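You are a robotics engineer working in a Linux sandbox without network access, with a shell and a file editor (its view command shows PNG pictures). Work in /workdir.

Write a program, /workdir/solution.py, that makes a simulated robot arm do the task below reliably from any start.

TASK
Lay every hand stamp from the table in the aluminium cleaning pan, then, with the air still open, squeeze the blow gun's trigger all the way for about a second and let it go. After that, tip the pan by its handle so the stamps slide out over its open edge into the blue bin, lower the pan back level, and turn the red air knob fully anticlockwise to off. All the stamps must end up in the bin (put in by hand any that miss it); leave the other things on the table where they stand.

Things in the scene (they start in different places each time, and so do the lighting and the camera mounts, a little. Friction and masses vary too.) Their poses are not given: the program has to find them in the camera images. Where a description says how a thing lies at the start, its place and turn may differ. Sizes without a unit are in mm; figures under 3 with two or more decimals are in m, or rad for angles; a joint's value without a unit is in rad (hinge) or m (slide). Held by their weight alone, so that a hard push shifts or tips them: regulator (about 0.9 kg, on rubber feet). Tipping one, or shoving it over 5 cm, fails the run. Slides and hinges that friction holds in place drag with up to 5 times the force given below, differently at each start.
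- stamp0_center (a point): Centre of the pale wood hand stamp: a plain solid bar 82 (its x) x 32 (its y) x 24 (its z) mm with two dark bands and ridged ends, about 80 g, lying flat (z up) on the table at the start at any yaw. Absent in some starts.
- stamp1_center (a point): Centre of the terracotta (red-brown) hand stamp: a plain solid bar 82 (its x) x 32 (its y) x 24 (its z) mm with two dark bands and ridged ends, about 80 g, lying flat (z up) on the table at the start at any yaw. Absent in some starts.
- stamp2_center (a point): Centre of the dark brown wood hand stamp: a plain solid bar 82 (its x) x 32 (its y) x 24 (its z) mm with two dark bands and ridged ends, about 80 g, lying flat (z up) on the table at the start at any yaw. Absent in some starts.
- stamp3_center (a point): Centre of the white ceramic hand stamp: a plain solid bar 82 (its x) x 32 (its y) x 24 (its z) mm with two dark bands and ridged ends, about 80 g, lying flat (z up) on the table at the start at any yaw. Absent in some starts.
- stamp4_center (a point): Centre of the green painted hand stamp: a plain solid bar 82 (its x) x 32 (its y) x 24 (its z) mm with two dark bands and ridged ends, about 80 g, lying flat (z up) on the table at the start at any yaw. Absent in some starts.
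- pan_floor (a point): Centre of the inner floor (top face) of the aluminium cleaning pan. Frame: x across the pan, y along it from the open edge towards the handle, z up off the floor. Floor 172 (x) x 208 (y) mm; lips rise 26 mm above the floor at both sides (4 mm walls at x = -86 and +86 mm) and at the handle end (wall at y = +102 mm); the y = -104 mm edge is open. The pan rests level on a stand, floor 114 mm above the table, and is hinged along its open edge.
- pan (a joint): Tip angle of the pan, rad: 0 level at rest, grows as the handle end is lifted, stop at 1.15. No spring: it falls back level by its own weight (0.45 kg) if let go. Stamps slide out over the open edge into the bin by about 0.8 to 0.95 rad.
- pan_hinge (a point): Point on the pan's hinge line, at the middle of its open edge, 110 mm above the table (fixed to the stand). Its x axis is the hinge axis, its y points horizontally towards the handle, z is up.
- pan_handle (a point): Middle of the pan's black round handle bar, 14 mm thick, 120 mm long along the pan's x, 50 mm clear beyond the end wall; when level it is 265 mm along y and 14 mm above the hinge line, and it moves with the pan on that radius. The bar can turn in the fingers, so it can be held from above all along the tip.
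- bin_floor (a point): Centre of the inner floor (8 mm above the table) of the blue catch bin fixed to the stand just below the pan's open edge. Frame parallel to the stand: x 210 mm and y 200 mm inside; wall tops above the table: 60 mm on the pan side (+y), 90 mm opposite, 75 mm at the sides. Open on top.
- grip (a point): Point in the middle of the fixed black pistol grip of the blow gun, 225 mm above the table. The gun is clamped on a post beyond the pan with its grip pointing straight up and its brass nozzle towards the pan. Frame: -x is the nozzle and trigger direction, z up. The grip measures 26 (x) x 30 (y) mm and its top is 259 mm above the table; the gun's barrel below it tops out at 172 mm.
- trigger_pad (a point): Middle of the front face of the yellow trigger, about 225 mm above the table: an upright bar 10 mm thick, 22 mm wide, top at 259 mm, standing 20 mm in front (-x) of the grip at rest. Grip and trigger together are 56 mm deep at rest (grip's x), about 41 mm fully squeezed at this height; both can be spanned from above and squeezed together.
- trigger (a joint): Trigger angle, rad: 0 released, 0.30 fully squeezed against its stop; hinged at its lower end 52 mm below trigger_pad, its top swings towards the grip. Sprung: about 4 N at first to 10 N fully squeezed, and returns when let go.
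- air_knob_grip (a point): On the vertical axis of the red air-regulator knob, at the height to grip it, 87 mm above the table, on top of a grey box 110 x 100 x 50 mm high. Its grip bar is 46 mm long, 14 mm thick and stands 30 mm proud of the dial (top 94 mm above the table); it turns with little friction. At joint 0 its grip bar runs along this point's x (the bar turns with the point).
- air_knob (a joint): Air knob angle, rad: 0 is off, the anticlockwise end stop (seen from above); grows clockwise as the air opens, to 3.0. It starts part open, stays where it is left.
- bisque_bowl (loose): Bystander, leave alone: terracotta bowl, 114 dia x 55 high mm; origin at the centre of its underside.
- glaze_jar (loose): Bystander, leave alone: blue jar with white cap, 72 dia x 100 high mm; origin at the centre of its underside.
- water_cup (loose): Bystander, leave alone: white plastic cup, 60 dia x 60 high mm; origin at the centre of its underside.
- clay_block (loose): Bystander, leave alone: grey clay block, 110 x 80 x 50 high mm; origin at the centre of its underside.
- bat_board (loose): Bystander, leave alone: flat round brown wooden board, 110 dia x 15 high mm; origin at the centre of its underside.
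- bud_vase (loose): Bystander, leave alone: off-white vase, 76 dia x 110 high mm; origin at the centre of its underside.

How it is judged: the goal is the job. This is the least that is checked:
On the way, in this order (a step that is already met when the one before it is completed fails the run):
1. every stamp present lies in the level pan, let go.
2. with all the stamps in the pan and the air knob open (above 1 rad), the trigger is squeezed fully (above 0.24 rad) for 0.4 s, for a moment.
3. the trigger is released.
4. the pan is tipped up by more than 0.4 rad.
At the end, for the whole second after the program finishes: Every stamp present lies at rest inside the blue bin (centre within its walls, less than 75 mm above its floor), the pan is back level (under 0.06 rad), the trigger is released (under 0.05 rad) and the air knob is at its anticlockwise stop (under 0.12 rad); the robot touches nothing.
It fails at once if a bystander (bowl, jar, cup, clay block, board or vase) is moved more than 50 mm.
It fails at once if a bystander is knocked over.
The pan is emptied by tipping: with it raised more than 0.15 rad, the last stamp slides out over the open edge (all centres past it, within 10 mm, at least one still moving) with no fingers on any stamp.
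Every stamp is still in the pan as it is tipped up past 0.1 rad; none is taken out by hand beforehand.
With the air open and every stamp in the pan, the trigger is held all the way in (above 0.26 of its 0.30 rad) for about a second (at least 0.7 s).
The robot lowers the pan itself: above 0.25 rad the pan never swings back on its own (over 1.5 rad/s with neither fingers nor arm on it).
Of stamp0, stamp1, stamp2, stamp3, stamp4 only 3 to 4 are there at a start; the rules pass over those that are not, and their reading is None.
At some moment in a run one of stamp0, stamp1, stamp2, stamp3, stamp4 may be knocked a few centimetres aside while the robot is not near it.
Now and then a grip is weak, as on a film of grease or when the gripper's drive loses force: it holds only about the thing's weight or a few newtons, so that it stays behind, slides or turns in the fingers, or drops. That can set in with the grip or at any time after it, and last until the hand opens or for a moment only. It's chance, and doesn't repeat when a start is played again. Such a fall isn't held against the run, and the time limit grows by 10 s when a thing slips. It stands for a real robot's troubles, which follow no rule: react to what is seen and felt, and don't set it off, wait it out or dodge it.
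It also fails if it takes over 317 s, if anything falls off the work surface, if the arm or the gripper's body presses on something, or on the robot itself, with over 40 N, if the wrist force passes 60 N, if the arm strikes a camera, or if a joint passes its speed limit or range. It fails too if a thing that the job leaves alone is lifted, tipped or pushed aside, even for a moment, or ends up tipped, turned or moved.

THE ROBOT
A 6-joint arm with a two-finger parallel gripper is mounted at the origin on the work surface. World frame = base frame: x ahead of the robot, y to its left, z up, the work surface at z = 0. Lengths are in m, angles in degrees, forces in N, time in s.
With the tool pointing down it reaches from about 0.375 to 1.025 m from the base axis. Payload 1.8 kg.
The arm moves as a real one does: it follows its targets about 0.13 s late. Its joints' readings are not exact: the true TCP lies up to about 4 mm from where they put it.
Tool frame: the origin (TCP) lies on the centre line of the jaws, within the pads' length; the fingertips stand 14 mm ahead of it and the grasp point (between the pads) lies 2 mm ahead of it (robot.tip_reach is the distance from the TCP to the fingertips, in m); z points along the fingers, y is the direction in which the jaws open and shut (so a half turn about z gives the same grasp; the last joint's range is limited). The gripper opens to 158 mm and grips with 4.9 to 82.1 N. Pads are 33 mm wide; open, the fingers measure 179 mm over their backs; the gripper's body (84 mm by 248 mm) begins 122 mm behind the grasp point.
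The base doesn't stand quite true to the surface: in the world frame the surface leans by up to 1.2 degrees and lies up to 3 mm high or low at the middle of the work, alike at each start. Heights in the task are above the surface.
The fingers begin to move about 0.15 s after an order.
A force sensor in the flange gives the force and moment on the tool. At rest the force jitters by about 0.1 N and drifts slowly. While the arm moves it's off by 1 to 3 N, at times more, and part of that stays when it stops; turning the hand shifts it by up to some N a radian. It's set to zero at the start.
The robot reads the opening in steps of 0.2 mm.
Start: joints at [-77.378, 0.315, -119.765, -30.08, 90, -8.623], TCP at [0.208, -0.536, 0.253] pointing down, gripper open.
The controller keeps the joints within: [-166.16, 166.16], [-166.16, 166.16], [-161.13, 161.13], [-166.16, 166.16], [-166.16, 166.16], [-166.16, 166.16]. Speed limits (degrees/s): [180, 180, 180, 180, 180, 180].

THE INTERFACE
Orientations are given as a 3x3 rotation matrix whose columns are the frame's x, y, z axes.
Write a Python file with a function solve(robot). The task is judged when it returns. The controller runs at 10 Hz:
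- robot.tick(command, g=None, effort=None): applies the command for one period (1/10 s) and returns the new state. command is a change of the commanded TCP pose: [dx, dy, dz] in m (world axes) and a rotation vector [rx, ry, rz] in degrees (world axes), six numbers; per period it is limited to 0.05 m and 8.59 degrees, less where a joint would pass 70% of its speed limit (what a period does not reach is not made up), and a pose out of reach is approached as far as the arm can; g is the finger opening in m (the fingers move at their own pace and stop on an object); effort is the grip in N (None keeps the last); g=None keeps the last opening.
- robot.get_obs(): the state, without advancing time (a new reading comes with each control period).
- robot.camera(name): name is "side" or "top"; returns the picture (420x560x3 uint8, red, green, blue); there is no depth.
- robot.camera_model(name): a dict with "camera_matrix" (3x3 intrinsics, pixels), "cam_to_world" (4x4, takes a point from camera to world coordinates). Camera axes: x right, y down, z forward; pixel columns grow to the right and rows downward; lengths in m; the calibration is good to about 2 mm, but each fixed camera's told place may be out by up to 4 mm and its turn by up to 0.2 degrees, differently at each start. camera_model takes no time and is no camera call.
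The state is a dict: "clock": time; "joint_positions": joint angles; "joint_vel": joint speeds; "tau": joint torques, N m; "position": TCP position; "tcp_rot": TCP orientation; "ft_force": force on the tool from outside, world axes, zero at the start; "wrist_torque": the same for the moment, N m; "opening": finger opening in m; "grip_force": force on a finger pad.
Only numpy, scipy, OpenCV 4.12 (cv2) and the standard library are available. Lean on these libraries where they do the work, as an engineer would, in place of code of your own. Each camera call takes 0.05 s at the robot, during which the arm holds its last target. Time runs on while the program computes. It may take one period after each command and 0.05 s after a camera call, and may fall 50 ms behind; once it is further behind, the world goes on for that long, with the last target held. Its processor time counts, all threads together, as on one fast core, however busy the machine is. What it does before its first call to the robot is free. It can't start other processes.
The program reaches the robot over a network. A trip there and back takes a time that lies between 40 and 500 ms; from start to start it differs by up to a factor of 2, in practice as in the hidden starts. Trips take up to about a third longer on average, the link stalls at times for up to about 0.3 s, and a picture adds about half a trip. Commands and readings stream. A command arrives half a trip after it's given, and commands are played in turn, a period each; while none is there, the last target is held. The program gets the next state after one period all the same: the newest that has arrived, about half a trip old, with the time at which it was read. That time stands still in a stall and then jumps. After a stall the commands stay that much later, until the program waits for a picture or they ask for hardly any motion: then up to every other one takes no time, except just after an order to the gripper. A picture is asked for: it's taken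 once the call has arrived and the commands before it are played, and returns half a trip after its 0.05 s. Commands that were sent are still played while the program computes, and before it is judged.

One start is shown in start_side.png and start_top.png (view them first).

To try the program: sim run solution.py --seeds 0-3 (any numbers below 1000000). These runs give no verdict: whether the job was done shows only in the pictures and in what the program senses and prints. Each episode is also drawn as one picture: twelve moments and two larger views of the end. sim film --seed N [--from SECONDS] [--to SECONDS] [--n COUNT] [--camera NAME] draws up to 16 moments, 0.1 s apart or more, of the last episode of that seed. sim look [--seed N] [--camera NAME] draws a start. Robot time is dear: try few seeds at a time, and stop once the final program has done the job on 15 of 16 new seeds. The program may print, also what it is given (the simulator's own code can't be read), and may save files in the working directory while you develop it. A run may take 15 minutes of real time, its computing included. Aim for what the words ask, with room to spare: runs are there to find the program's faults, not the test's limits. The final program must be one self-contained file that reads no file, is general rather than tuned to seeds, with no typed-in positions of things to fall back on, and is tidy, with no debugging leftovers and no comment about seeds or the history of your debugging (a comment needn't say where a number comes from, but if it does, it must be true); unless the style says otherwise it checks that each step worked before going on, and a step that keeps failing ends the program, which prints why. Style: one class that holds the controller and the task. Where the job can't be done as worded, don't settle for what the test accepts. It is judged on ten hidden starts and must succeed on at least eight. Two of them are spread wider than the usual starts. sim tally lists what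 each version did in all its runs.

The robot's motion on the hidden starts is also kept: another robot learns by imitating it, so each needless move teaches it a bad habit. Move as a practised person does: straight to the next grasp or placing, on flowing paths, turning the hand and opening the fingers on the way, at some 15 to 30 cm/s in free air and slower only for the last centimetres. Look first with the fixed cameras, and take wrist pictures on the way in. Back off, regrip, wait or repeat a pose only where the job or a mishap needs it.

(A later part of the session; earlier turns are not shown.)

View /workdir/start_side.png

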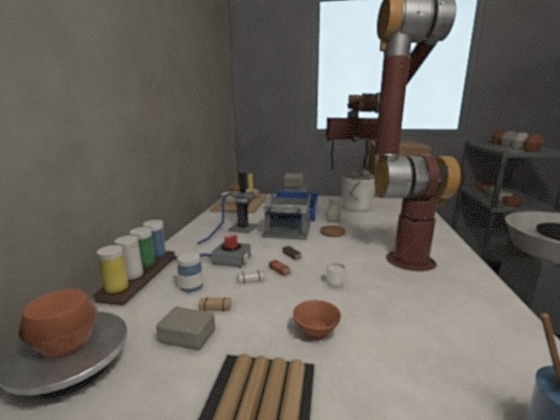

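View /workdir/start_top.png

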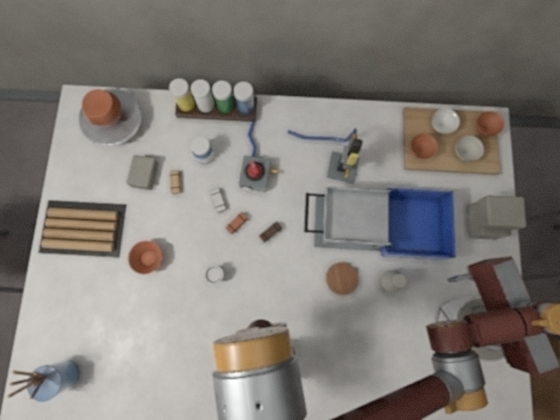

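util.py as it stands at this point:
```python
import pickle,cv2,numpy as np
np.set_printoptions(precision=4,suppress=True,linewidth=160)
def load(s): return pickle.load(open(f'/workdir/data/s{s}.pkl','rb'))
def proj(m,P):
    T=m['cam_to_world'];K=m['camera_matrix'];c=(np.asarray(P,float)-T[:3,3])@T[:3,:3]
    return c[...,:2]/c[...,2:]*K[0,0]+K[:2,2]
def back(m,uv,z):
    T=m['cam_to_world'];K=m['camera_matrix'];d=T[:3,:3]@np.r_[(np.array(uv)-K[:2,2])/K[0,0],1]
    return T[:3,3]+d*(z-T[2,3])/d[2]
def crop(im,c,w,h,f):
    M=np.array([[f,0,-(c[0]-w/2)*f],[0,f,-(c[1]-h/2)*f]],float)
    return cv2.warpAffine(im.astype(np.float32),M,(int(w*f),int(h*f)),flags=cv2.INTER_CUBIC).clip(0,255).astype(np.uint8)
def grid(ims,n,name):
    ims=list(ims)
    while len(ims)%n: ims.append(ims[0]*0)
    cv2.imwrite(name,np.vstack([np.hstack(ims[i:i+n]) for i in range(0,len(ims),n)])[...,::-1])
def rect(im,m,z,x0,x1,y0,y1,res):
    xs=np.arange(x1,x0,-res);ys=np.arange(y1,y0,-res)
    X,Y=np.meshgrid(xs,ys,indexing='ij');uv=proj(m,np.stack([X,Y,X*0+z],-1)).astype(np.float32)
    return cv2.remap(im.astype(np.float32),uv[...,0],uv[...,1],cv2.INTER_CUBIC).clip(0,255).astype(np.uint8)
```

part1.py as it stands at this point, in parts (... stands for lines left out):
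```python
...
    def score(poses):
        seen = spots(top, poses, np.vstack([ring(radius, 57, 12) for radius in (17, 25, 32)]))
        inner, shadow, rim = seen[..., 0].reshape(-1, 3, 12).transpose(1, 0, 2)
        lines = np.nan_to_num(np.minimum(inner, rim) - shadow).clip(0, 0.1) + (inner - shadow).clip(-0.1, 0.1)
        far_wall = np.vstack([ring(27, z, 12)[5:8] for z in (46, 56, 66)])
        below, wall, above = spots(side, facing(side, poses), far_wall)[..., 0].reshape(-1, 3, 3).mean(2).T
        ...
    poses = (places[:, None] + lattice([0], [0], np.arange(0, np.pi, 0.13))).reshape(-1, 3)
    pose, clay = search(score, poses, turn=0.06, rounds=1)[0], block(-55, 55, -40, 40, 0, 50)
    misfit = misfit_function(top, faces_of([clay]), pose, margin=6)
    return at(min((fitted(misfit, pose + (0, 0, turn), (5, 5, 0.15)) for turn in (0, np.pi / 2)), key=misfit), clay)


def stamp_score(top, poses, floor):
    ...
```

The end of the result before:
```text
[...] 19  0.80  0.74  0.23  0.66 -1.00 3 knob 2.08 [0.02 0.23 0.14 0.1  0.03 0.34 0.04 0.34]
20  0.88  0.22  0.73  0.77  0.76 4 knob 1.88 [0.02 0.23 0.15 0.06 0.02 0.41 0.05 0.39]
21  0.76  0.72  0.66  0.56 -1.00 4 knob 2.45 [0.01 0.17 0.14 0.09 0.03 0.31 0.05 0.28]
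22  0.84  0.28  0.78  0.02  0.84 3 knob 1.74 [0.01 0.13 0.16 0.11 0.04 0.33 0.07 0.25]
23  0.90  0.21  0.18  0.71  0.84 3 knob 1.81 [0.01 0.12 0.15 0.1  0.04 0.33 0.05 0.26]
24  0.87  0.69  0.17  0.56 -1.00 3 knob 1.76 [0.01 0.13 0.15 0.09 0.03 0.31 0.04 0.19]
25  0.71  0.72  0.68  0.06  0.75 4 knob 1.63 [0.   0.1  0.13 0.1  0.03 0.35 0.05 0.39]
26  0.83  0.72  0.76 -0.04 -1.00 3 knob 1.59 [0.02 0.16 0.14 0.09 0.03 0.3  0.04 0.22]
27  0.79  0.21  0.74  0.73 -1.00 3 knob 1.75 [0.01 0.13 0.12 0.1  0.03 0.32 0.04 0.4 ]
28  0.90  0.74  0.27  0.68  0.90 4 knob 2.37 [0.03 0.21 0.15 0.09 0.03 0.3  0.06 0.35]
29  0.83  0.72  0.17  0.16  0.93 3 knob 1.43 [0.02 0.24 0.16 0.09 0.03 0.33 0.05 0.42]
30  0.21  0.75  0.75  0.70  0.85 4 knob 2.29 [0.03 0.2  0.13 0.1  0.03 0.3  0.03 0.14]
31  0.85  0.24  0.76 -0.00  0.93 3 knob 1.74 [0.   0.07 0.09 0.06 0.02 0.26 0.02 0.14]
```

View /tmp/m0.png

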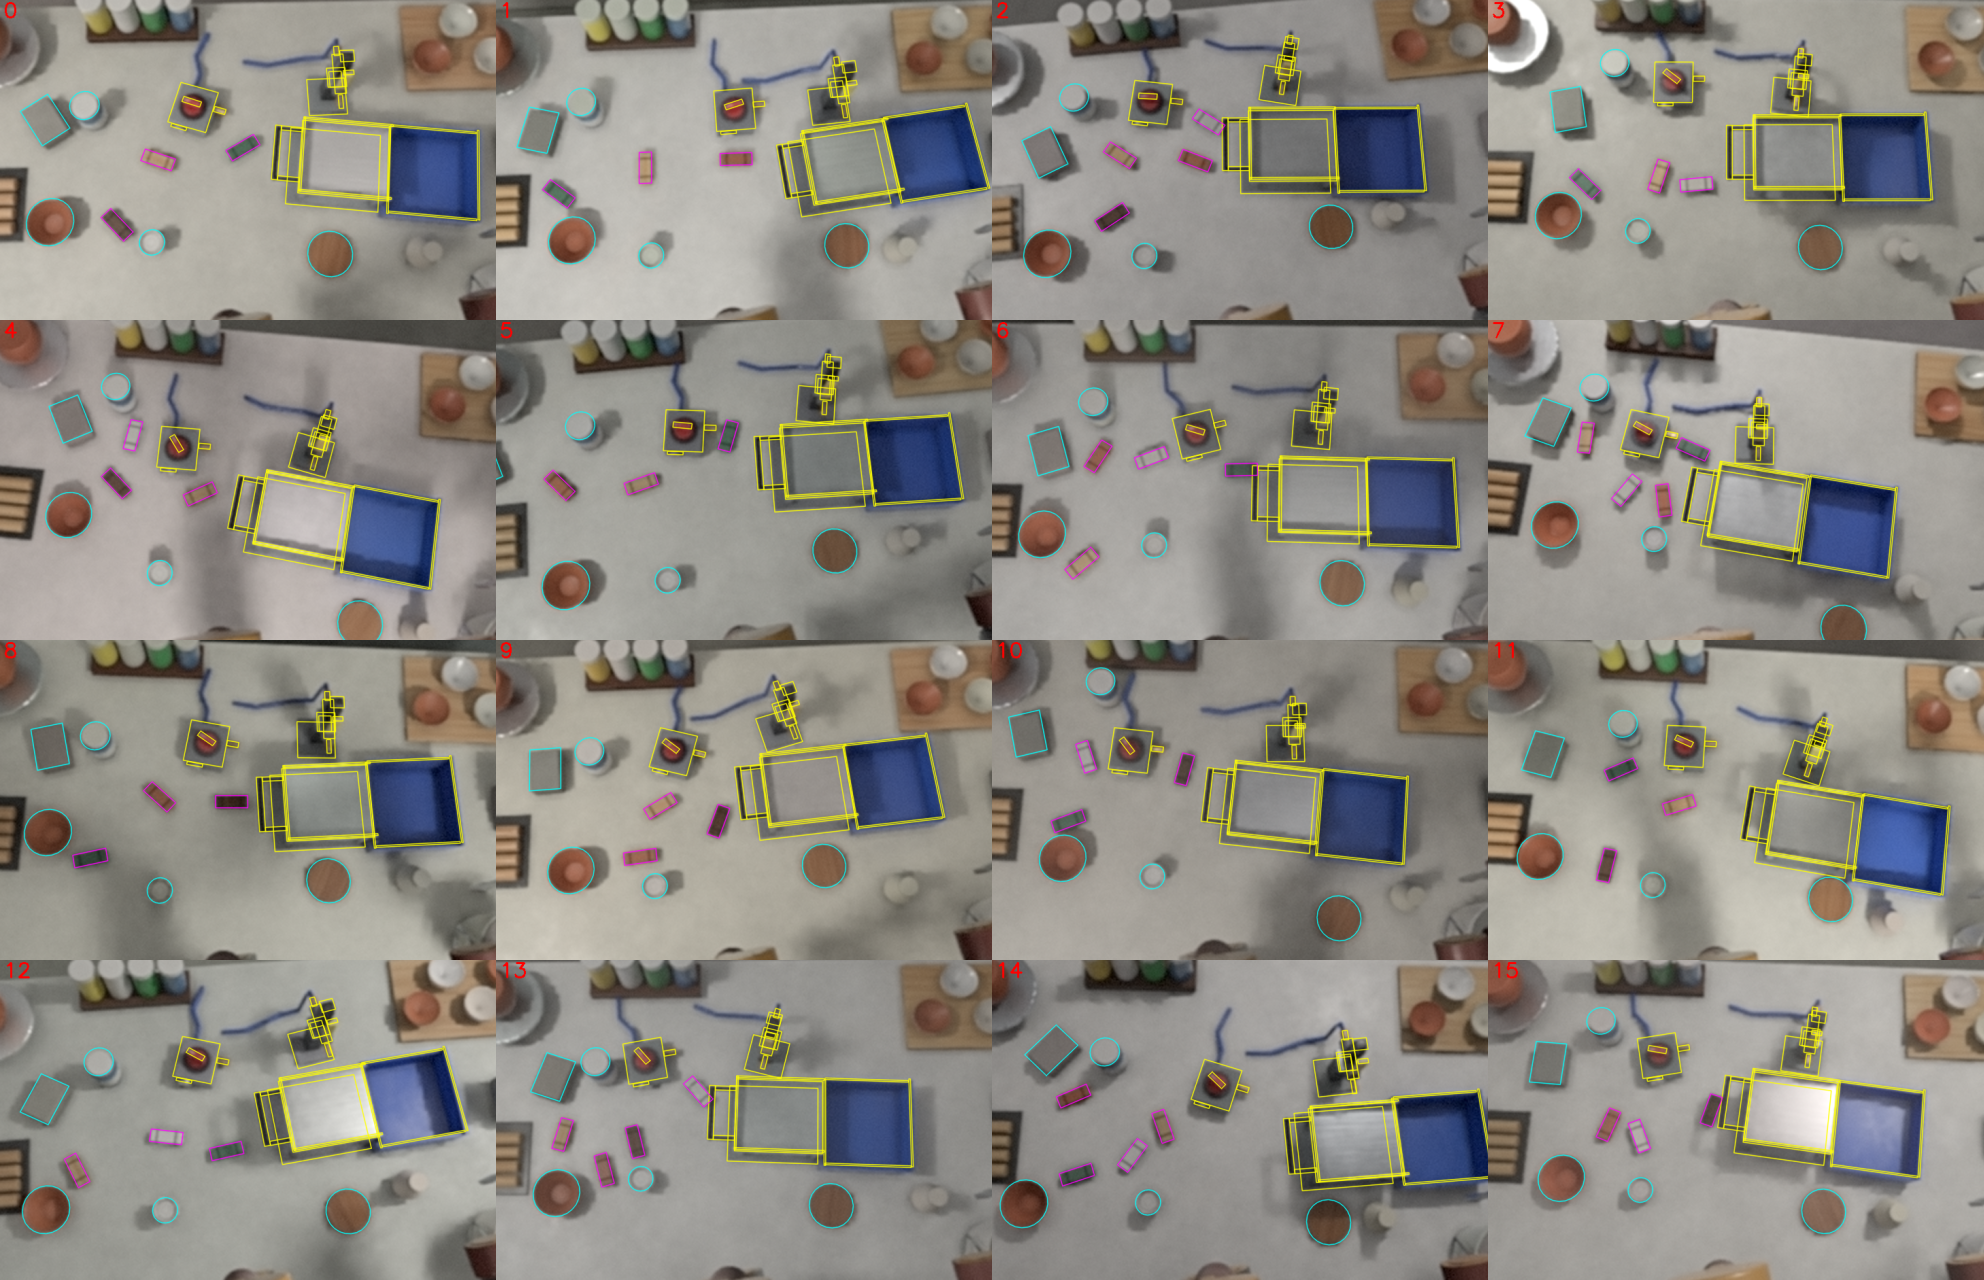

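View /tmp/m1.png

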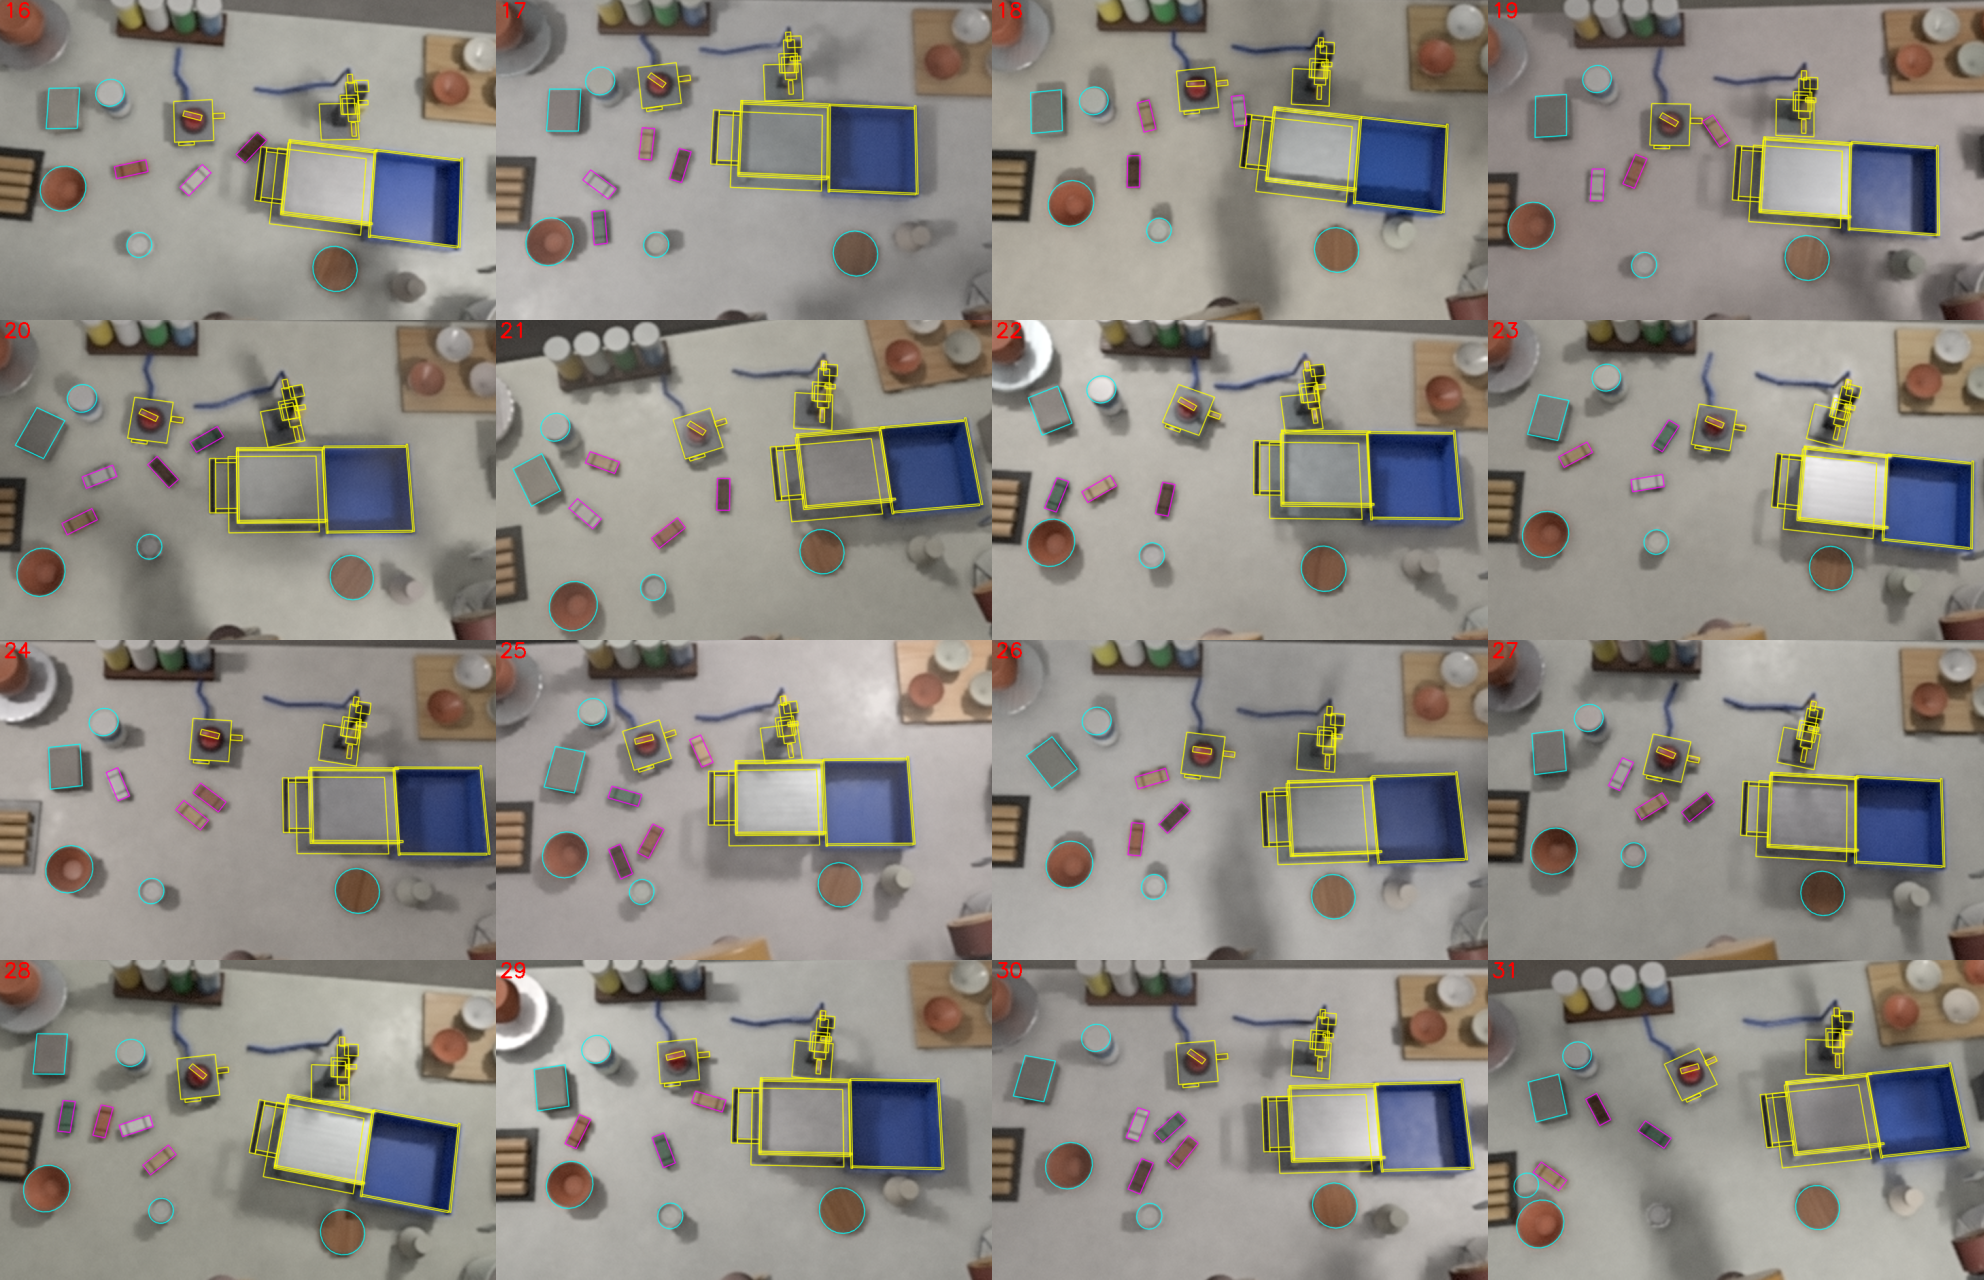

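```bash
cd /workdir; python3 - <<'E'
t=open('part1.py').read()
t=t.replace("lines = np.nan_to_num(np.minimum(inner, rim) - shadow).clip(0, 0.1) + (inner - shadow).clip(-0.1, 0.1)","lines = np.nan_to_num((np.fmin(inner, rim) - shadow).clip(0, 0.1) + (inner - shadow).clip(-0.1, 0.1))")
t=t.replace("""    return at(min((fitted(misfit, pose + (0, 0, turn), (5, 5, 0.15)) for turn in (0, np.pi / 2)), key=misfit), clay)
""","""    pose = min((fitted(misfit, pose + (0, 0, turn), (5, 5, 0.15)) for turn in (0, np.pi / 2)), key=misfit)
    return at(pose, block(-60, 60, -45, 45, 0, 50))     # oversize: its shadow blurs its outline
""")
open('part1.py','w').write(t)
E
cat > part2.py <<'E'


# ---------------------------------------------------------------------- controller and task

class StampCleaner:
    """Drives the arm and does the job, checking each step before the next."""

    def __init__(self, robot):
        self.robot = robot
        self.state = robot.get_obs()
        self.models = {name: robot.camera_model(name) for name in ("top", "side")}
        heading = self.state["tcp_rot"][:, 0]
        yaw = np.arctan2(heading[1], heading[0])
        # The commanded pose, in the world frame and as a hand pose.
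        self.sent = START_TCP, hand_rotation((0, 0, 0, yaw, 0))
        self.hand = np.r_[(START_TCP - TABLE_ORIGIN) @ TABLE_ROT, yaw, 0]
        self.opening, self.effort = self.gap(), 12
        self.shift = np.zeros(3)    # from where the top camera sees a thing to where the arm finds it
        self.shifts = []
        self.stamps = {}

    def run(self):
        self.survey()
        self.load_pan()
        self.squeeze_trigger()
        self.tip_pan()
        self.shut_air()
        self.clear_up()

    # ---- the arm

    def step(self, hand=None):
        """Command a hand pose, and the present opening and effort, for one period."""
        if hand is not None:
            self.hand = np.array(hand)
        position = TABLE_ROT @ (self.hand[:3] + self.shift) + TABLE_ORIGIN
        rotation = TABLE_ROT @ hand_rotation(self.hand)
        turn = Rotation.from_matrix(rotation @ self.sent[1].T).as_rotvec(degrees=True)
        self.state = self.robot.tick(np.r_[(position - self.sent[0]) / 1000, turn], self.opening / 1000, self.effort)
        self.sent = position, rotation

    def gap(self):
        return 1000 * self.state["opening"]

    def force(self):
        return self.state["ft_force"] @ TABLE_ROT

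    def position(self):
        return (1000 * self.state["position"] - TABLE_ORIGIN) @ TABLE_ROT - self.shift

    def wait_for(self, condition, timeout):
        end = self.state["clock"] + timeout
        while not condition() and self.state["clock"] < end:
            self.step()
        return condition()

    def settle(self):
        self.wait_for(lambda: np.linalg.norm(self.position() - self.hand[:3]) < 1.5, 1.0)

    def open_to(self, opening):
        self.opening = opening
        self.wait_for(lambda: self.gap() > opening - 4, 1.5)

    def wait_for_grip(self):
        """Wait until the closing fingers have stopped, on something or on nothing."""
        self.wait_for(lambda: self.state["grip_force"] > 0.6 * self.effort or self.gap() < self.opening + 1, 1.2)

    def obstacles(self, ignoring=None):
        stamps = [at(stamp.pose, stamp_block(stamp.floor)) for stamp in self.stamps.values()
                  if stamp is not ignoring and stamp.pose is not None]
        return np.vstack([self.fixed_points] + ([cloud(stamps)] if stamps else []))

    def turned_to(self, hand, symmetry=np.pi):
        """The equivalent hand pose that needs the least turn and suits the last joint."""
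        options = [hand + (0, 0, 0, k * symmetry, 0) for k in range(-4, 5)]
        return min(options, key=lambda h: abs(h[3] - self.hand[3]) + 100 * max(abs(wrist_angle(h)) - WRIST_RANGE, 0))

    def route(self, goal, opening, carried=None, straight=30):
        """The lowest arc to a goal that keeps clear, and the index from which the fingers may move."""
        points, start = self.obstacles(carried), self.hand
        held = carried and carried.grasp
        ends = ((start, clearance(start, self.gap(), points, held)), (goal, clearance(goal, opening, points, held)))
        escape = self.escape_from_handle(held)
        top = max(start[2], goal[2])
        rises = [(max(top + a - start[2], 0), max(top + b - goal[2], straight + 15))
                 for a, b in product((-110, -70, -30, 0, 30, 60, 100, 150), repeat=2)]
        rises = {(up if start[2] > 240 and up == 0 else max(up, 45), down) for up, down in rises}
        tried = []
        for up, down in sorted(rises, key=lambda r: sum(r) + 0.5 * abs(start[2] + r[0] - goal[2] - r[1])):
            corners = [start] + escape + [backed_off(start, up) + (escape[-1] - start) * (1, 1, 0, 0, 0)
                                          if escape else backed_off(start, up)] * bool(up)
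            if escape and corners[-1][2] < escape[-1][2] + 20:
                continue
            path = self.within_reach(rounded_path(corners + [backed_off(goal, down), goal], straight))
            free = np.argmax((np.linalg.norm(path[:, :3] - start[:3], axis=1) > 45)
                             | (np.arange(len(path)) == len(path) - 1))
            ready = free + int(abs(opening - self.opening) / 3) + 30
            slack = np.inf
            for k in range(2, len(path), 4):
                need = min([25] + [room - 1.5 + 0.4 * np.linalg.norm(np.cross(path[k, :3] - end[:3],
                                                                              hand_rotation(end)[:, 2]))
                                   for end, room in ends])
                openings = {self.gap()} if held or k < free else {opening} if k > ready else {opening, self.gap()}
                slack = min(slack, min(clearance(path[k], w, points, held) for w in openings) - need)
                if slack < -12:
                    break
            if slack >= 0:
                return path, free
            tried.append((slack, path, free))
        slack, path, free = max(tried, key=lambda item: item[0])
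        if slack < -12:
            raise GiveUp("there is no clear way for the hand")
        return path, free

    def escape_from_handle(self, held):
        """Corners that draw a stamp out from under the pan's handle before it rises past it."""
        if not held or self.hand[2] > 60:
            return []
        outline = within(self.pan, cloud([at(stamp_in_hand(self.hand, held), stamp_block(0))]))
        under = outline[(np.abs(outline[:, 0]) < 72) & (outline[:, 1] > 0), 1]
        if not len(under) or under.min() > 176:
            return []
        out = np.r_[rot_z(self.pan[2])[:2, 1] * (184 - under.min()), 35, 0, 0]
        return [backed_off(self.hand, 35), backed_off(self.hand, 35) + out]

    @staticmethod
    def within_reach(path):
        """The path, bowed outwards if it would pass too near the robot's base."""
        travel = np.r_[0, np.cumsum(np.linalg.norm(np.diff(path[:, :2], axis=0), axis=1))] + 1e-6
        bow = np.sin(np.pi * travel / travel[-1])[:, None]
        radius = np.hypot(path[:, :1], path[:, 1:2])
        shortfall = (min(MIN_REACH + 25, radius[0, 0], radius[-1, 0]) - 2 - radius) / np.maximum(bow, 0.1)
        if shortfall.max() <= 0:
            return path
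        return resampled(np.c_[path[:, :2] * (1 + shortfall.max() * bow / radius), path[:, 2:]])

    def follow(self, poses, opening=None, free=0, least_gap=0):
        """Play poses. Stop and return False if the hand meets something or loses what it holds."""
        forces = [self.force()] * 3
        for k, pose in enumerate(poses):
            if opening is not None and k >= free:
                self.opening = opening
            self.step(pose)
            forces.append(self.force())
            if np.linalg.norm(forces[-1] - forces[-3]) > 14:
                self.step(poses[max(k - 4, 0)] if k < 4 else poses[k - 1])
                for back in poses[max(k - 5, 0):max(k - 1, 0)][::-1]:
                    self.step(back)
                return False
            if self.gap() < least_gap:
                for share in (0.6, 0.3):
                    self.step(self.hand + share * (pose - poses[max(k - 1, 0)]))
                return False
        return True

    def travel(self, goal, opening, carried=None, short=0):
        """Go to a goal by a clear arc, setting the opening on the way; `short` stops above it."""
        path, free = self.route(goal, opening, carried, straight=max(short, 25))
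        if short:
            path = path[:np.argmax(path_lengths(path) > path_lengths(path)[-1] - short) + 1]
        poses = timed(path, last=LANDING_SPEED if short else 0, landing=0 if short else LANDING_LENGTH)
        free = np.linalg.norm(poses - path[min(free, len(path) - 1)], axis=1).argmin()
        if carried:
            return self.follow(poses, least_gap=carried.width - 12)
        return self.follow(poses, opening, free)

    def go_straight(self, goal, first=0, landing=LANDING_LENGTH):
        return self.follow(timed(resampled(np.array([self.hand, goal])), first, landing=landing))

    # ---- looking

    def picture(self, name):
        view = make_view(self.robot.camera(name), self.models[name])
        self.state = self.robot.get_obs()
        return view

    def survey(self):
        """Find everything, with the arm still out of the way."""
        top, self.side = self.picture("top"), self.picture("side")
        self.pan = find_pan(top)
        self.gun = find_gun(top, self.side, self.pan)
        self.regulator = find_regulator(top)
        self.knob = find_knob(top, self.regulator)
        self.solids = [at(self.pan, solid) for solid in PAN_HANDLE + PAN_LIPS + BIN_WALLS + [PAN_STAND]]
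        self.solids += [at(self.gun, solid) for solid in GUN] + [at(self.knob, KNOB_BAR)]
        self.solids += [at(self.regulator, solid) for solid in REGULATOR + DIAL + [GAUGE]]
        for radius, height in ((57, 55), (55, 15)):
            self.solids += find_brown_disc(self.bare(top, 0), radius, height)

        places = work_area(5)
        places = places[within(self.pan, places)[:, 1] > 110]
        view = self.bare(top, 0)
        found = find_stamps(view, places, 0, list(range(len(STAMP_NAMES))))
        for rank, kind in enumerate(sorted(found, key=lambda k: -found[k][1])[:4]):
            pose, value = found[kind]
            if value > (STAMP_SEEN if rank == 3 else 0.15):
                self.stamps[kind] = SimpleNamespace(kind=kind, name=STAMP_NAMES[kind], tries=0, floor=0,
                                                    pose=fit_stamp(view, pose, 0), place="table")
        if len(self.stamps) < 3:
            raise GiveUp(f"only {len(self.stamps)} stamps are to be seen")

        stamps = [at(stamp.pose, stamp_block(0)) for stamp in self.stamps.values()]
        self.solids.append(find_jar(self.bare(top, 0, stamps), self.side, places))
        self.solids.append(find_clay(self.bare(top, 0, stamps), places))
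        self.supports = [at(self.regulator, REGULATOR[1]), self.solids[-1]]
        self.solids.append(find_cup(self.bare(top, 0, stamps), self.side, places))
        self.fixed_points = cloud(self.solids)

    def bare(self, top, floor, also=()):
        """The view without the known things that stand higher than a level."""
        solids = self.solids + [at(self.pan, PAN_PLATE)]
        return without(top, [solid for solid in solids if solid[1, 0, 2] > floor + 10] + list(also))

    def without_hand(self, top):
        """The view without the hand and the wrist link."""
        hand, inward = self.hand[[0, 1, 3]], np.r_[self.hand[:2], np.arctan2(*self.hand[1::-1])]
        z, half = self.hand[2], self.gap() / 2 + 17
        return without(top, [at(hand, block(-18, 18, -half, half, z - 14, z + 120)),
                             at(hand, block(-60, 30, -126, 126, z + 115, z + 230)),
                             at(inward, block(-230, 35, -45, 45, z + 250, z + 335))])

    def register(self, top):
        """Learn the top camera's mounting error from where it sees the resting wrist."""
        cap = self.position() + self.shift - CAP_HEIGHT * self.state["tcp_rot"][:, 2] @ TABLE_ROT
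        seen = find_cap(top, cap)
        if seen is not None:
            self.shifts.append(cap[:2] - seen)
            shift = np.r_[np.mean(self.shifts, 0), 0]
            self.hand[:3] += self.shift - shift
            self.shift = shift

    def levels(self):
        """The surfaces that a stamp can lie on, as (place, floor, candidate poses)."""
        table = work_area(5)
        x, y = np.abs(within(self.pan, table)[:, 0]), within(self.pan, table)[:, 1]
        in_pan, in_bin = (x < 80) & (np.abs(y) < 104), (x < 100) & (np.abs(y - BIN_CENTRE) < 100)
        on_box = np.any([np.linalg.norm(table[:, :2] - box[0, :, :2].mean(0), axis=1) < 60 for box in self.supports], 0)
        return [("table", 0, table[~in_pan & ~in_bin]), ("pan", PAN_FLOOR, table[in_pan]),
                ("bin", BIN_FLOOR, table[in_bin]), ("table", 50, table[on_box])]

    def locate(self, top, stamp, radius=np.inf, places=("table", "pan", "bin")):
        """Look for a stamp, within a radius of where it was, and note where it lies. True if seen."""
        sightings = []
        for place, floor, poses in self.levels():
            if radius < np.inf:
                poses = poses[np.linalg.norm(poses[:, :2] - stamp.pose[:2], axis=1) < radius]
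            if place in places and len(poses):
                view = self.bare(top, floor)
                for pose, value in find_stamps(view, poses, floor, [stamp.kind]).values():
                    sightings.append((value, place, floor, pose, view))
        value, place, floor, pose, view = max(sightings, key=lambda s: s[0], default=(0,) * 5)
        if value < STAMP_SEEN:
            return False
        stamp.pose, stamp.place, stamp.floor = fit_stamp(view, pose, floor), place, floor
        return True

    def track(self, top, place):
        """Bring the stamps in a place up to date. One that is hidden is taken to have stayed."""
        top = self.without_hand(top)
        for stamp in self.stamps.values():
            if stamp.place == place and stamp.pose is not None:
                pose, value = polish_stamp(self.bare(top, stamp.floor), stamp.pose, stamp.floor, stamp.kind)
                if value < STAMP_SEEN or np.linalg.norm(pose[:2] - stamp.pose[:2]) > 5:
                    self.locate(top, stamp, radius=110)

    def look_again(self, stamp):
        """After a mishap: move the arm out of the camera's way and find the stamp anew."""
        stamp.tries += 1
        if stamp.tries > 4:
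            raise GiveUp(f"the {stamp.name} stamp could not be moved in {stamp.tries} tries")
        for spot in ((0, -330, 300), (0, 420, 300)):
            goal = np.r_[at(self.pan, spot), self.hand[3], 0]
            self.travel(self.turned_to(goal), 60)
            top, self.side = self.picture("top"), self.picture("side")
            if self.locate(self.without_hand(top), stamp):
                for place in ("table", "pan"):
                    self.track(top, place)
                return
        raise GiveUp(f"the {stamp.name} stamp is lost from sight")

    # ---- the stamps

    def choose_grasp(self, stamp):
        """The plainest grasp with room for the hand, or failing that the roomiest."""
        points = self.obstacles(stamp)
        points = points[np.linalg.norm(points[:, :2] - stamp.pose[:2], axis=1) < 260]
        options = []
        for quarter, slide, lift, tilt, play in product(range(4), (0, -10, 10, -20, 20), (0, 5),
                                                        (0, -0.2, 0.2, -0.4, 0.4), (15, 10, 6)):
            by_ends = quarter % 2
            grasp = SimpleNamespace(turn=quarter * np.pi / 2, tilt=tilt, play=play,
                                    offset=np.array([0, 0.3 * slide] if by_ends else [slide, 0]),
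                                    height=7 + lift + TIP_REACH * np.cos(tilt) + 8 * abs(tilt),
                                    width=STAMP_LENGTH if by_ends else STAMP_WIDTH)
            cost = 3 * by_ends + 0.08 * abs(slide) + 0.3 * lift + 8 * abs(tilt) + {15: 0, 10: 1, 6: 4.5}[play]
            options.append((cost, grasp))
        best, best_worth = None, -np.inf
        for cost, grasp in sorted(options, key=lambda option: option[0]):
            if 12 - cost <= best_worth:
                break
            grasp.hand = self.turned_to(hand_on_stamp(stamp.pose, stamp.floor, grasp), 2 * np.pi)
            if abs(wrist_angle(grasp.hand)) > WRIST_RANGE or wrist_reach(grasp.hand) < MIN_REACH:
                continue
            grasp.room = min(clearance(grasp.hand, grasp.width + 2 * play, points) for play in (grasp.play, 0))
            worth = min(grasp.room, 12) - cost - 0.2 * abs(grasp.hand[3] - self.hand[3])
            if worth > best_worth and grasp.room > 1:
                best, best_worth = grasp, worth
        return best

    def choose_spot(self, stamp, place):
        """Where to lay the held stamp: crosswise, packed from the handle end, or mid-bin."""
        grasp, points = stamp.grasp, self.obstacles(stamp)
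        points = points[np.linalg.norm(points[:, :2] - self.pan[:2], axis=1) < 420]
        if place == "pan":
            floor, spots_xy = PAN_FLOOR, lattice([-32, 32, -16, 16, 0, -55, 55], np.arange(64, -75, -4))
            costs = 0.05 * (64 - spots_xy[:, 1]) + 0.04 * np.abs(np.abs(spots_xy[:, 0]) - 32)
        else:
            floor, spots_xy = BIN_FLOOR, lattice(np.arange(-50, 51, 25), BIN_CENTRE + np.arange(-60, 61, 20))
            costs = 0.01 * np.linalg.norm(spots_xy - (0, BIN_CENTRE), axis=1)
        options = []
        for quarter in range(4):
            hand = self.turned_to(hand_on_stamp(self.pan + (0, 0, quarter * np.pi / 2), floor, grasp), 2 * np.pi)
            extra = 3 * ((quarter % 2) != (grasp.width > 60)) + 0.5 * abs(hand[3] - self.hand[3])
            options += [(cost + extra, xy, hand[3] - grasp.turn) for cost, xy in zip(costs, spots_xy)]
        best, best_worth = None, -np.inf
        for cost, xy, yaw in sorted(options, key=lambda option: option[0]):
            if 7 - cost <= best_worth:
                break
            pose = np.r_[at(self.pan, np.r_[xy, 0])[:2], yaw]
            hand = hand_on_stamp(pose, floor + 1, grasp)
            if abs(wrist_angle(hand)) > WRIST_RANGE or wrist_reach(hand) < MIN_REACH:
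                continue
            room = min(clearance(hand, stamp.width + 8, points, grasp), 7)
            if room > 2 and 2 * (room - 7) + 7 - cost > best_worth:
                best, best_worth = (pose, floor, hand), 2 * (room - 7) + 7 - cost
        if best is None and place == "bin":
            pose = np.r_[at(self.pan, (0, BIN_CENTRE, 0))[:2], stamp_in_hand(self.hand, grasp)[2]]
            return pose, floor, self.turned_to(hand_on_stamp(pose, floor + 2 * STAMP_HEIGHT + 10, grasp))
        if best is None:
            raise GiveUp(f"there is no room for the {stamp.name} stamp in the pan")
        return best

    def pick(self, stamp):
        """Grasp a stamp, making sure on the way in that it still lies where it was seen."""
        grasp = stamp.grasp
        self.effort = 12
        if not self.travel(grasp.hand, grasp.width + 2 * grasp.play, short=48):
            return False
        side = self.picture("side")
        if likeness(self.side, side, at(stamp.pose, stamp_block(stamp.floor))) < 0.7 and stamp.tries < 2:
            return False
        if not self.shifts:
            self.register(self.picture("top"))
        if not self.go_straight(grasp.hand, first=LANDING_SPEED):
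            return False
        self.opening = grasp.width - 22
        self.step()
        self.step()
        if any(other.place == "pan" for other in self.stamps.values()):
            self.track(self.picture("top"), "pan")
        self.wait_for_grip()
        stamp.width = self.gap()
        if abs(stamp.width - grasp.width + 3) < 10:
            return True
        self.open_to(grasp.width + 2 * grasp.play)
        return False

    def lay(self, stamp, place):
        """Carry the held stamp to the pan or the bin and let it go there."""
        pose, floor, hand = self.choose_spot(stamp, place)
        arrived = self.travel(hand, stamp.width + 8, carried=stamp)
        if self.gap() < stamp.width - 12:
            stamp.pose = None
            return False
        if not arrived and np.linalg.norm(self.hand[:2] - hand[:2]) > 10:
            raise GiveUp(f"the {stamp.name} stamp struck something on its way")
        self.opening = stamp.width + 8
        self.step()
        self.step()
        top = self.picture("top")
        stamp.pose, stamp.floor, stamp.place = pose, floor, place
        if any(other.place == "table" for other in self.stamps.values()):
            self.side = self.picture("side")
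            self.track(top, "table")
        self.register(top)
        self.open_to(self.opening)
        return True

    def move_stamps(self, place):
        """Bring every stamp that is not yet there to the pan or the bin."""
        while True:
            waiting = [stamp for stamp in self.stamps.values() if stamp.place != place]
            if not waiting:
                return
            for stamp in waiting:
                stamp.grasp = self.choose_grasp(stamp)
            ready = [stamp for stamp in waiting if stamp.grasp]
            if not ready:
                raise GiveUp(f"there is no room to grasp the {waiting[0].name} stamp")
            stamp = min(ready, key=lambda s: np.linalg.norm(s.pose[:2] - self.pan[:2])
                        - 60 * min(s.grasp.room, s.grasp.play, 12))
            if not (self.pick(stamp) and self.lay(stamp, place)):
                print(f"mishap with the {stamp.name} stamp: looking again")
                self.look_again(stamp)

    def load_pan(self):
        self.move_stamps("pan")

    # ---- the trigger, the pan and the knob

    def squeeze_trigger(self):
        """Span grip and trigger, squeeze with the hand centred by feel, hold, and let go."""
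        goal = self.turned_to(np.r_[at(self.gun, (-8, 0, 232)), self.gun[2] + np.pi / 2, 0])
        along = rot_z(self.gun[2])[:, 0]
        if not self.travel(goal, 96):
            raise GiveUp("the hand met something on its way to the trigger")
        for _ in range(4):
            self.effort = 18
            for self.opening in (78, 68):
                self.step()
            self.settle()
            rest, since = self.force(), None
            end = self.state["clock"] + 5
            while self.state["clock"] < end and not (since and self.state["clock"] - since >= 1.0):
                self.opening = max(self.opening - 9, 30)
                push = (self.force() - rest) @ along if self.state["grip_force"] > 11 or self.gap() < 44 else 0
                self.step(self.hand + np.r_[along * np.clip(0.03 * push, -0.7, 0.7), 0, 0])
                home = self.gap() < 44.5 and self.state["grip_force"] > 14 and abs(push) < 10
                since = (since or self.state["clock"]) if home else None
            self.open_to(84)
            if since:
                return
            print("the trigger did not go all the way in: squeezing again")
        raise GiveUp("the trigger could not be held all the way in")

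    def handle_at(self, angle):
        """The handle's middle, and the direction from the hinge to it, at a tip angle."""
        arm = Rotation.from_euler("x", angle).apply(HANDLE - HINGE)
        return at(self.pan, HINGE + arm), rot_z(self.pan[2]) @ arm / np.linalg.norm(arm)

    def swing_pan(self, start, end, rest):
        """Lead the handle along its arc, giving way to pulls along the pan. False if it slips."""
        count = int(abs(end - start) / 0.04)
        angles = start + (end - start) * (1 - np.cos(np.linspace(0, np.pi, count))) / 2
        for before, angle in zip(angles, angles[1:]):
            handle, outward = self.handle_at(angle)
            pull = (self.force() - rest) @ outward
            give = np.clip(0.04 * (pull - np.clip(pull, -3, 3)), -1, 1)
            self.step(self.hand + np.r_[handle - self.handle_at(before)[0] + give * outward, 0, 0])
            if self.gap() < 8:
                return False
        return True

    def tip_pan(self):
        """Tip the pan by its handle until the stamps have slid out, and lower it again."""
        across = rot_z(self.pan[2])[:, 1]
        for _ in range(4):
            goal = self.turned_to(np.r_[self.handle_at(0)[0] - (0, 0, 8), self.pan[2], 0])
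            if not self.travel(goal, 44):
                raise GiveUp("the hand met something on its way to the pan's handle")
            self.opening, self.effort = 24, 15
            self.step()
            self.settle()
            rest, self.opening = self.force(), 0
            self.wait_for_grip()
            for _ in range(10):
                push = (self.force() - rest) @ across
                if abs(push) < 6:
                    break
                self.step(self.hand + np.r_[across * np.clip(0.04 * push, -1, 1), 0, 0])
            held = self.gap() > 8 and self.swing_pan(0, 1.04, rest)
            if held:
                self.wait_for(lambda: False, 0.5)
                held = self.swing_pan(1.04, 0, rest)
            if held:
                self.settle()
                self.open_to(40)
                for stamp in self.stamps.values():
                    stamp.pose, stamp.place = None, "bin"
                return
            print("the handle slipped: taking it again")
            self.open_to(44)
        raise GiveUp("the pan's handle keeps slipping from the fingers")

    def shut_air(self):
        """Turn the knob anticlockwise until its stop is felt."""
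        opened = wrap(self.regulator[2] - self.knob[2] - 2.0, np.pi) + 2.0
        goal = np.r_[self.knob[:2], 85, self.regulator[2] - opened, 0]
        self.travel(goal, 42)
        self.effort, self.opening = 5, 22
        self.step()
        self.settle()
        self.opening = 8
        self.wait_for_grip()
        self.wait_for(lambda: False, 0.3)
        end = self.regulator[2] + 0.2
        while self.hand[3] < end:
            left = self.regulator[2] - self.hand[3]
            self.step(self.hand + (0, 0, 0, np.clip(0.2 * (left - 0.1), 0.02, 0.1), 0))
        self.settle()
        self.open_to(40)

    def clear_up(self):
        self.go_straight(backed_off(self.hand, 60), landing=0)
        self.picture("top")


def solve(robot):
    try:
        StampCleaner(robot).run()
        print("done")
    except GiveUp as reason:
        print(f"giving up: {reason}")
E
cat > dbg.py <<'E'

import pickle as _pk, time as _tm
_solve=solve
class _Log:
    def __init__(s,r): s.r=r; s.log=[]; s.pics=[]; s.c=None; s.name=None
    def get_obs(s): return s.r.get_obs()
    def camera_model(s,n): return s.r.camera_model(n)
    def camera(s,n):
        im=s.r.camera(n)
        if s.name is None: s.name='/workdir/logs/l_%d.pkl'%int(im[::7,::7].sum()); print(s.name)
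        s.pics.append((n,im,s.r.get_obs(),s.c.hand.copy(),s.phase())); return im
    def phase(s):
        import sys; f=sys._getframe(2); n=[]
        while f and f.f_code.co_name!='run': n.append(f.f_code.co_name); f=f.f_back
        return '/'.join(n[::-1])
    def tick(s,c,g,e):
        o=s.r.tick(c,g,e); s.log.append((s.c.hand.copy(),s.c.shift.copy(),g,e,o,s.phase(),np.array(c)))
        if np.linalg.norm(o['ft_force'])>35: s.save()
        return o
    def save(s):
        d={k:v for k,v in vars(s.c).items() if k in('pan','gun','regulator','knob','models','shifts','solids')}
        _pk.dump((s.log,s.pics,d),open(s.name,'wb'))
_lk=likeness
def likeness(*a):
    v=_lk(*a); print('like %.2f'%v,end='; '); return v
_pick=StampCleaner.pick
def _p(self,st):
    g=st.grasp; print('\nt%.1f pick'%self.state['clock'],st.name,st.pose.round(1),'turn %.1f off %s h %.0f tilt %.1f play %d room %.1f'%(g.turn,g.offset,g.height,g.tilt,g.play,g.room),end='; '); r=_pick(self,st); print('w %.1f'%self.gap(),end=''); return r
StampCleaner.pick=_p
def solve(robot):
    L=_Log(robot); L.c=StampCleaner(L)
    try: L.c.run(); print('done')
    except GiveUp as e: print('giving up',e)
    finally: L.save(); print('shifts',np.round(L.c.shifts,1).tolist())
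E
cat > mk.sh <<'E'
cat part1.py part2.py > solution.py; cat solution.py dbg.py > trial.py
E
mkdir -p logs; sh mk.sh
cat > fake.py <<'E'
# kinematic stand-in for the robot: checks planning and timing offline on the recorded start pictures
from util import load
import numpy as np,time,sys
import solution as S
from scipy.spatial.transform import Rotation as Ro
class Fake:
    def __init__(s,d):
        s.d=d;s.p=S.START_TCP/1e3;s.R=S.hand_rotation((0,0,0,np.radians(-68.76),0));s.t=0;s.g=.158;s.f=0;s.mx=np.zeros(2);s.w=0;s.cpu=[];s.l=time.process_time();s.minr=9e9;s.q6=0
    def get_obs(s): return dict(clock=s.t,position=s.p,tcp_rot=s.R,opening=s.g,grip_force=s.f,ft_force=np.zeros(3),wrist_torque=np.zeros(3))
    def camera_model(s,n): return s.d[n+'_m']
    def camera(s,n): return s.d[n][0]
    def tick(s,c,g,e):
        s.cpu.append(time.process_time()-s.l)
        s.mx=np.maximum(s.mx,[np.linalg.norm(c[:3]),np.linalg.norm(c[3:])]);s.p=s.p+c[:3];s.R=Ro.from_rotvec(c[3:],degrees=True).as_matrix()@s.R;s.t+=.1
        s.g=max(g,s.w);s.f=e if g<s.w else 0;s.minr=min(s.minr,S.wrist_reach(s.c.hand));s.q6=max(s.q6,abs(S.wrist_angle(s.c.hand)));s.l=time.process_time();return s.get_obs()
for seed in eval(sys.argv[1]):
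    r=Fake(load(seed));c=r.c=S.StampCleaner(r);c.track=lambda *a:None;c.register=lambda *a:None
    pk=c.pick;out=[]
    def pick(st):
        g=st.grasp;r.w=g.width/1e3;out.append('[%s%s%s p%d r%.0f'%('E' if g.width>60 else '',' s%d'%g.offset.sum() if g.offset.any() else '',(' t%.1f'%g.tilt if g.tilt else '')+(' hi' if g.height>25 else ''),g.play,min(g.room,99)));return pk(st)
    c.pick=pick;cs=c.choose_spot
    def spot(st,pl):
        x=cs(st,pl);out.append('>%d,%d,%d]'%(*S.within(c.pan,x[0]).round(),round((x[0][2]-c.pan[2])/np.pi*2)%2));return x
    c.choose_spot=spot
    try:
        c.survey();c.load_pan();r.w=.042;c.squeeze_trigger();r.w=.014;c.tip_pan();c.shut_air()
    except S.GiveUp as e: out.append('GIVEUP '+str(e))
    print(seed,'t%.0f'%r.t,r.mx.round(3),'r%.0f q%.0f cpu'%(r.minr,np.degrees(r.q6)),np.sort(r.cpu)[::-1][:3].round(2),*out)
E
OPENBLAS_NUM_THREADS=1 python3 fake.py 'range(32)'
```

```text
0 t37 [0.029 7.357] r408 q113 cpu [0.9  0.37 0.24] [ p15 r13 >-32,60,0] [ p15 r40 >32,8,0] [ p15 r50 >-32,-44,0]
1 t39 [0.029 7.431] r435 q138 cpu [0.86 0.48 0.33] [ p15 r13 >-32,60,0] [ p15 r99 >32,8,0] [ p15 r39 >-32,-44,0]
2 t22 [0.029 7.442] r433 q127 cpu [0.9  0.35 0.15] [ p15 r25 >-32,60,0] [ p15 r18 >32,8,0] [ p15 r34 >-32,-44,0] [ p15 r54 GIVEUP there is no room for the dark wood stamp in the pan
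3 t38 [0.029 7.4  ] r408 q134 cpu [0.75 0.36 0.26] [ p15 r50 >-32,60,0] [ p15 r51 >32,8,0] [E p15 r25 >-55,-20,1]
4 t38 [0.029 7.381] r391 q154 cpu [0.98 0.34 0.3 ] [ p10 r12 >-32,60,0] [ p15 r33 >32,8,0] [ p15 r27 >-32,-44,0]
5 t37 [0.029 7.416] r482 q152 cpu [1.   0.3  0.24] [E p15 r30 >-32,36,1] [ p15 r64 >32,60,0] [ p15 r62 >32,4,0]
6 t23 [0.029 7.385] r375 q89 cpu [1.12 0.74 0.59] [ t-0.2 p15 r24 >-32,60,0] [ p15 r54 >32,8,0] [ p15 r21 >-32,-44,0] [ p10 r12 GIVEUP there is no room for the pale wood stamp in the pan
7 t43 [0.029 7.424] r393 q128 cpu [1.62 0.64 0.34] [ p15 r16 >-32,60,0] [ hi p15 r12 >32,8,0] [ p15 r45 >-32,-44,0] [ s-20 p10 r11 >32,-64,1]
8 t39 [0.029 7.374] r408 q146 cpu [0.94 0.61 0.36] [ p15 r34 >-32,60,0] [ p15 r57 >32,8,0] [ p15 r15 >-32,-44,0]
9 t37 [0.029 7.25 ] r366 q137 cpu [1.03 0.52 0.5 ] [ t-0.2 p15 r12 >-32,60,0] [ p15 r33 >32,8,0] [ s10 p15 r12 >-32,-32,0]
10 t39 [0.029 7.337] r408 q157 cpu [1.1  0.37 0.33] [ hi p15 r12 >-32,60,0] [ p15 r17 >32,8,0] [E p15 r15 >-55,-20,1]
11 t38 [0.029 7.432] r408 q117 cpu [1.01 0.52 0.35] [ p15 r37 >-32,60,0] [ p15 r14 >32,8,0] [ p15 r54 >-32,-44,0]
12 t38 [0.029 7.431] r408 q125 cpu [1.03 0.56 0.35] [ p15 r62 >-32,60,0] [ p15 r95 >32,8,0] [ s10 p15 r14 >-32,-48,0]
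13 t23 [0.029 7.327] r421 q144 cpu [1.15 0.38 0.26] [ p15 r14 >-32,60,0] [ p15 r34 >32,8,0] [ p15 r15 >-32,-44,0] [ p15 r54 GIVEUP there is no room for the pale wood stamp in the pan
14 t25 [0.029 3.688] r408 q110 cpu [1.01 0.61 0.29] [ p15 r19 >-32,60,0] [ p15 r48 >32,8,0] [ p15 r56 >-32,-44,0] [ p15 r22 GIVEUP there is no room for the terracotta stamp in the pan
15 t37 [0.029 7.377] r404 q115 cpu [1.01 0.22 0.18] [E t-0.2 p15 r17 >-32,36,1] [ p15 r27 >32,60,0] [ p15 r94 >32,4,0]
16 t37 [0.029 7.442] r436 q151 cpu [1.06 0.34 0.24] [E p15 r21 >-32,36,1] [ p15 r41 >32,60,0] [ p15 r86 >32,4,0]
17 t21 [0.029 3.51 ] r408 q31 cpu [1.   0.44 0.26] [ hi p15 r15 >-32,60,0] [ p15 r51 >32,8,0] [ p15 r25 >-32,-44,0] [ p10 r14 GIVEUP there is no room for the green stamp in the pan
18 t36 [0.029 7.432] r446 q89 cpu [1.26 0.48 0.35] [ s10 p10 r9 >-32,60,0] [ p15 r32 >32,8,0] [ p15 r63 >-32,-44,0]
19 t38 [0.029 7.423] r423 q158 cpu [1.06 0.56 0.4 ] [ p15 r16 >-32,60,0] [ p15 r32 >32,8,0] [ p15 r76 >-32,-44,0]
20 t21 [0.029 7.423] r409 q99 cpu [1.14 0.49 0.2 ] [ hi p15 r12 >-32,60,0] [ p15 r27 >32,8,0] [ p15 r39 >-32,-44,0] [ p15 r54 GIVEUP there is no room for the pale wood stamp in the pan
21 t23 [0.029 4.078] r422 q74 cpu [1.09 0.62 0.29] [ p15 r20 >-32,60,0] [ p15 r66 >32,8,0] [ p15 r63 >-32,-44,0] [ p15 r54 GIVEUP there is no room for the white stamp in the pan
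22 t39 [0.029 7.439] r408 q122 cpu [0.9  0.56 0.39] [ p15 r84 >-32,60,0] [ p15 r43 >32,8,0] [ p15 r41 >-32,-44,0]
23 t39 [0.029 7.342] r439 q138 cpu [0.89 0.52 0.38] [ p15 r22 >-32,60,0] [ p15 r79 >32,8,0] [ s-20 p10 r13 >-32,-32,0]
24 t37 [0.029 7.375] r411 q108 cpu [1.05 0.26 0.25] [E p15 r27 >-32,36,1] [ p15 r81 >32,60,0] [ p15 r27 >32,4,0]
25 t22 [0.029 7.278] r408 q158 cpu [0.97 0.41 0.23] [ p15 r30 >-32,60,0] [ p15 r34 >32,8,0] [ p15 r19 >-32,-44,0] [ p15 r24 GIVEUP there is no room for the dark wood stamp in the pan
26 t37 [0.029 7.409] r408 q113 cpu [0.8  0.36 0.27] [ p15 r48 >-32,60,0] [ p15 r58 >32,8,0] [ p15 r61 >-32,-44,0]
27 t36 [0.029 7.413] r408 q120 cpu [0.84 0.38 0.27] [ p15 r21 >-32,60,0] [ p15 r17 >32,8,0] [ s10 p15 r15 >-32,-32,0]
28 t23 [0.029 4.084] r408 q89 cpu [0.91 0.49 0.26] [ p15 r43 >-32,60,0] [ p15 r34 >32,8,0] [ p15 r36 >-32,-44,0] [ p15 r78 GIVEUP there is no room for the green stamp in the pan
29 t37 [0.029 7.355] r436 q110 cpu [0.9  0.53 0.36] [ p15 r17 >-32,60,0] [ p15 r52 >32,8,0] [ p15 r16 >-32,-44,0]
30 t22 [0.029 3.615] r408 q55 cpu [1.11 0.57 0.31] [ p15 r35 >-32,60,0] [ p10 r15 >32,8,0] [ p15 r20 >-32,-44,0] [ p15 r94 GIVEUP there is no room for the white stamp in the pan
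31 t40 [0.029 7.405] r408 q159 cpu [1.09 0.44 0.32] [ p15 r60 >-32,60,0] [ p15 r18 >32,8,0] [E s-6 p15 r11 >-32,-20,1]
```

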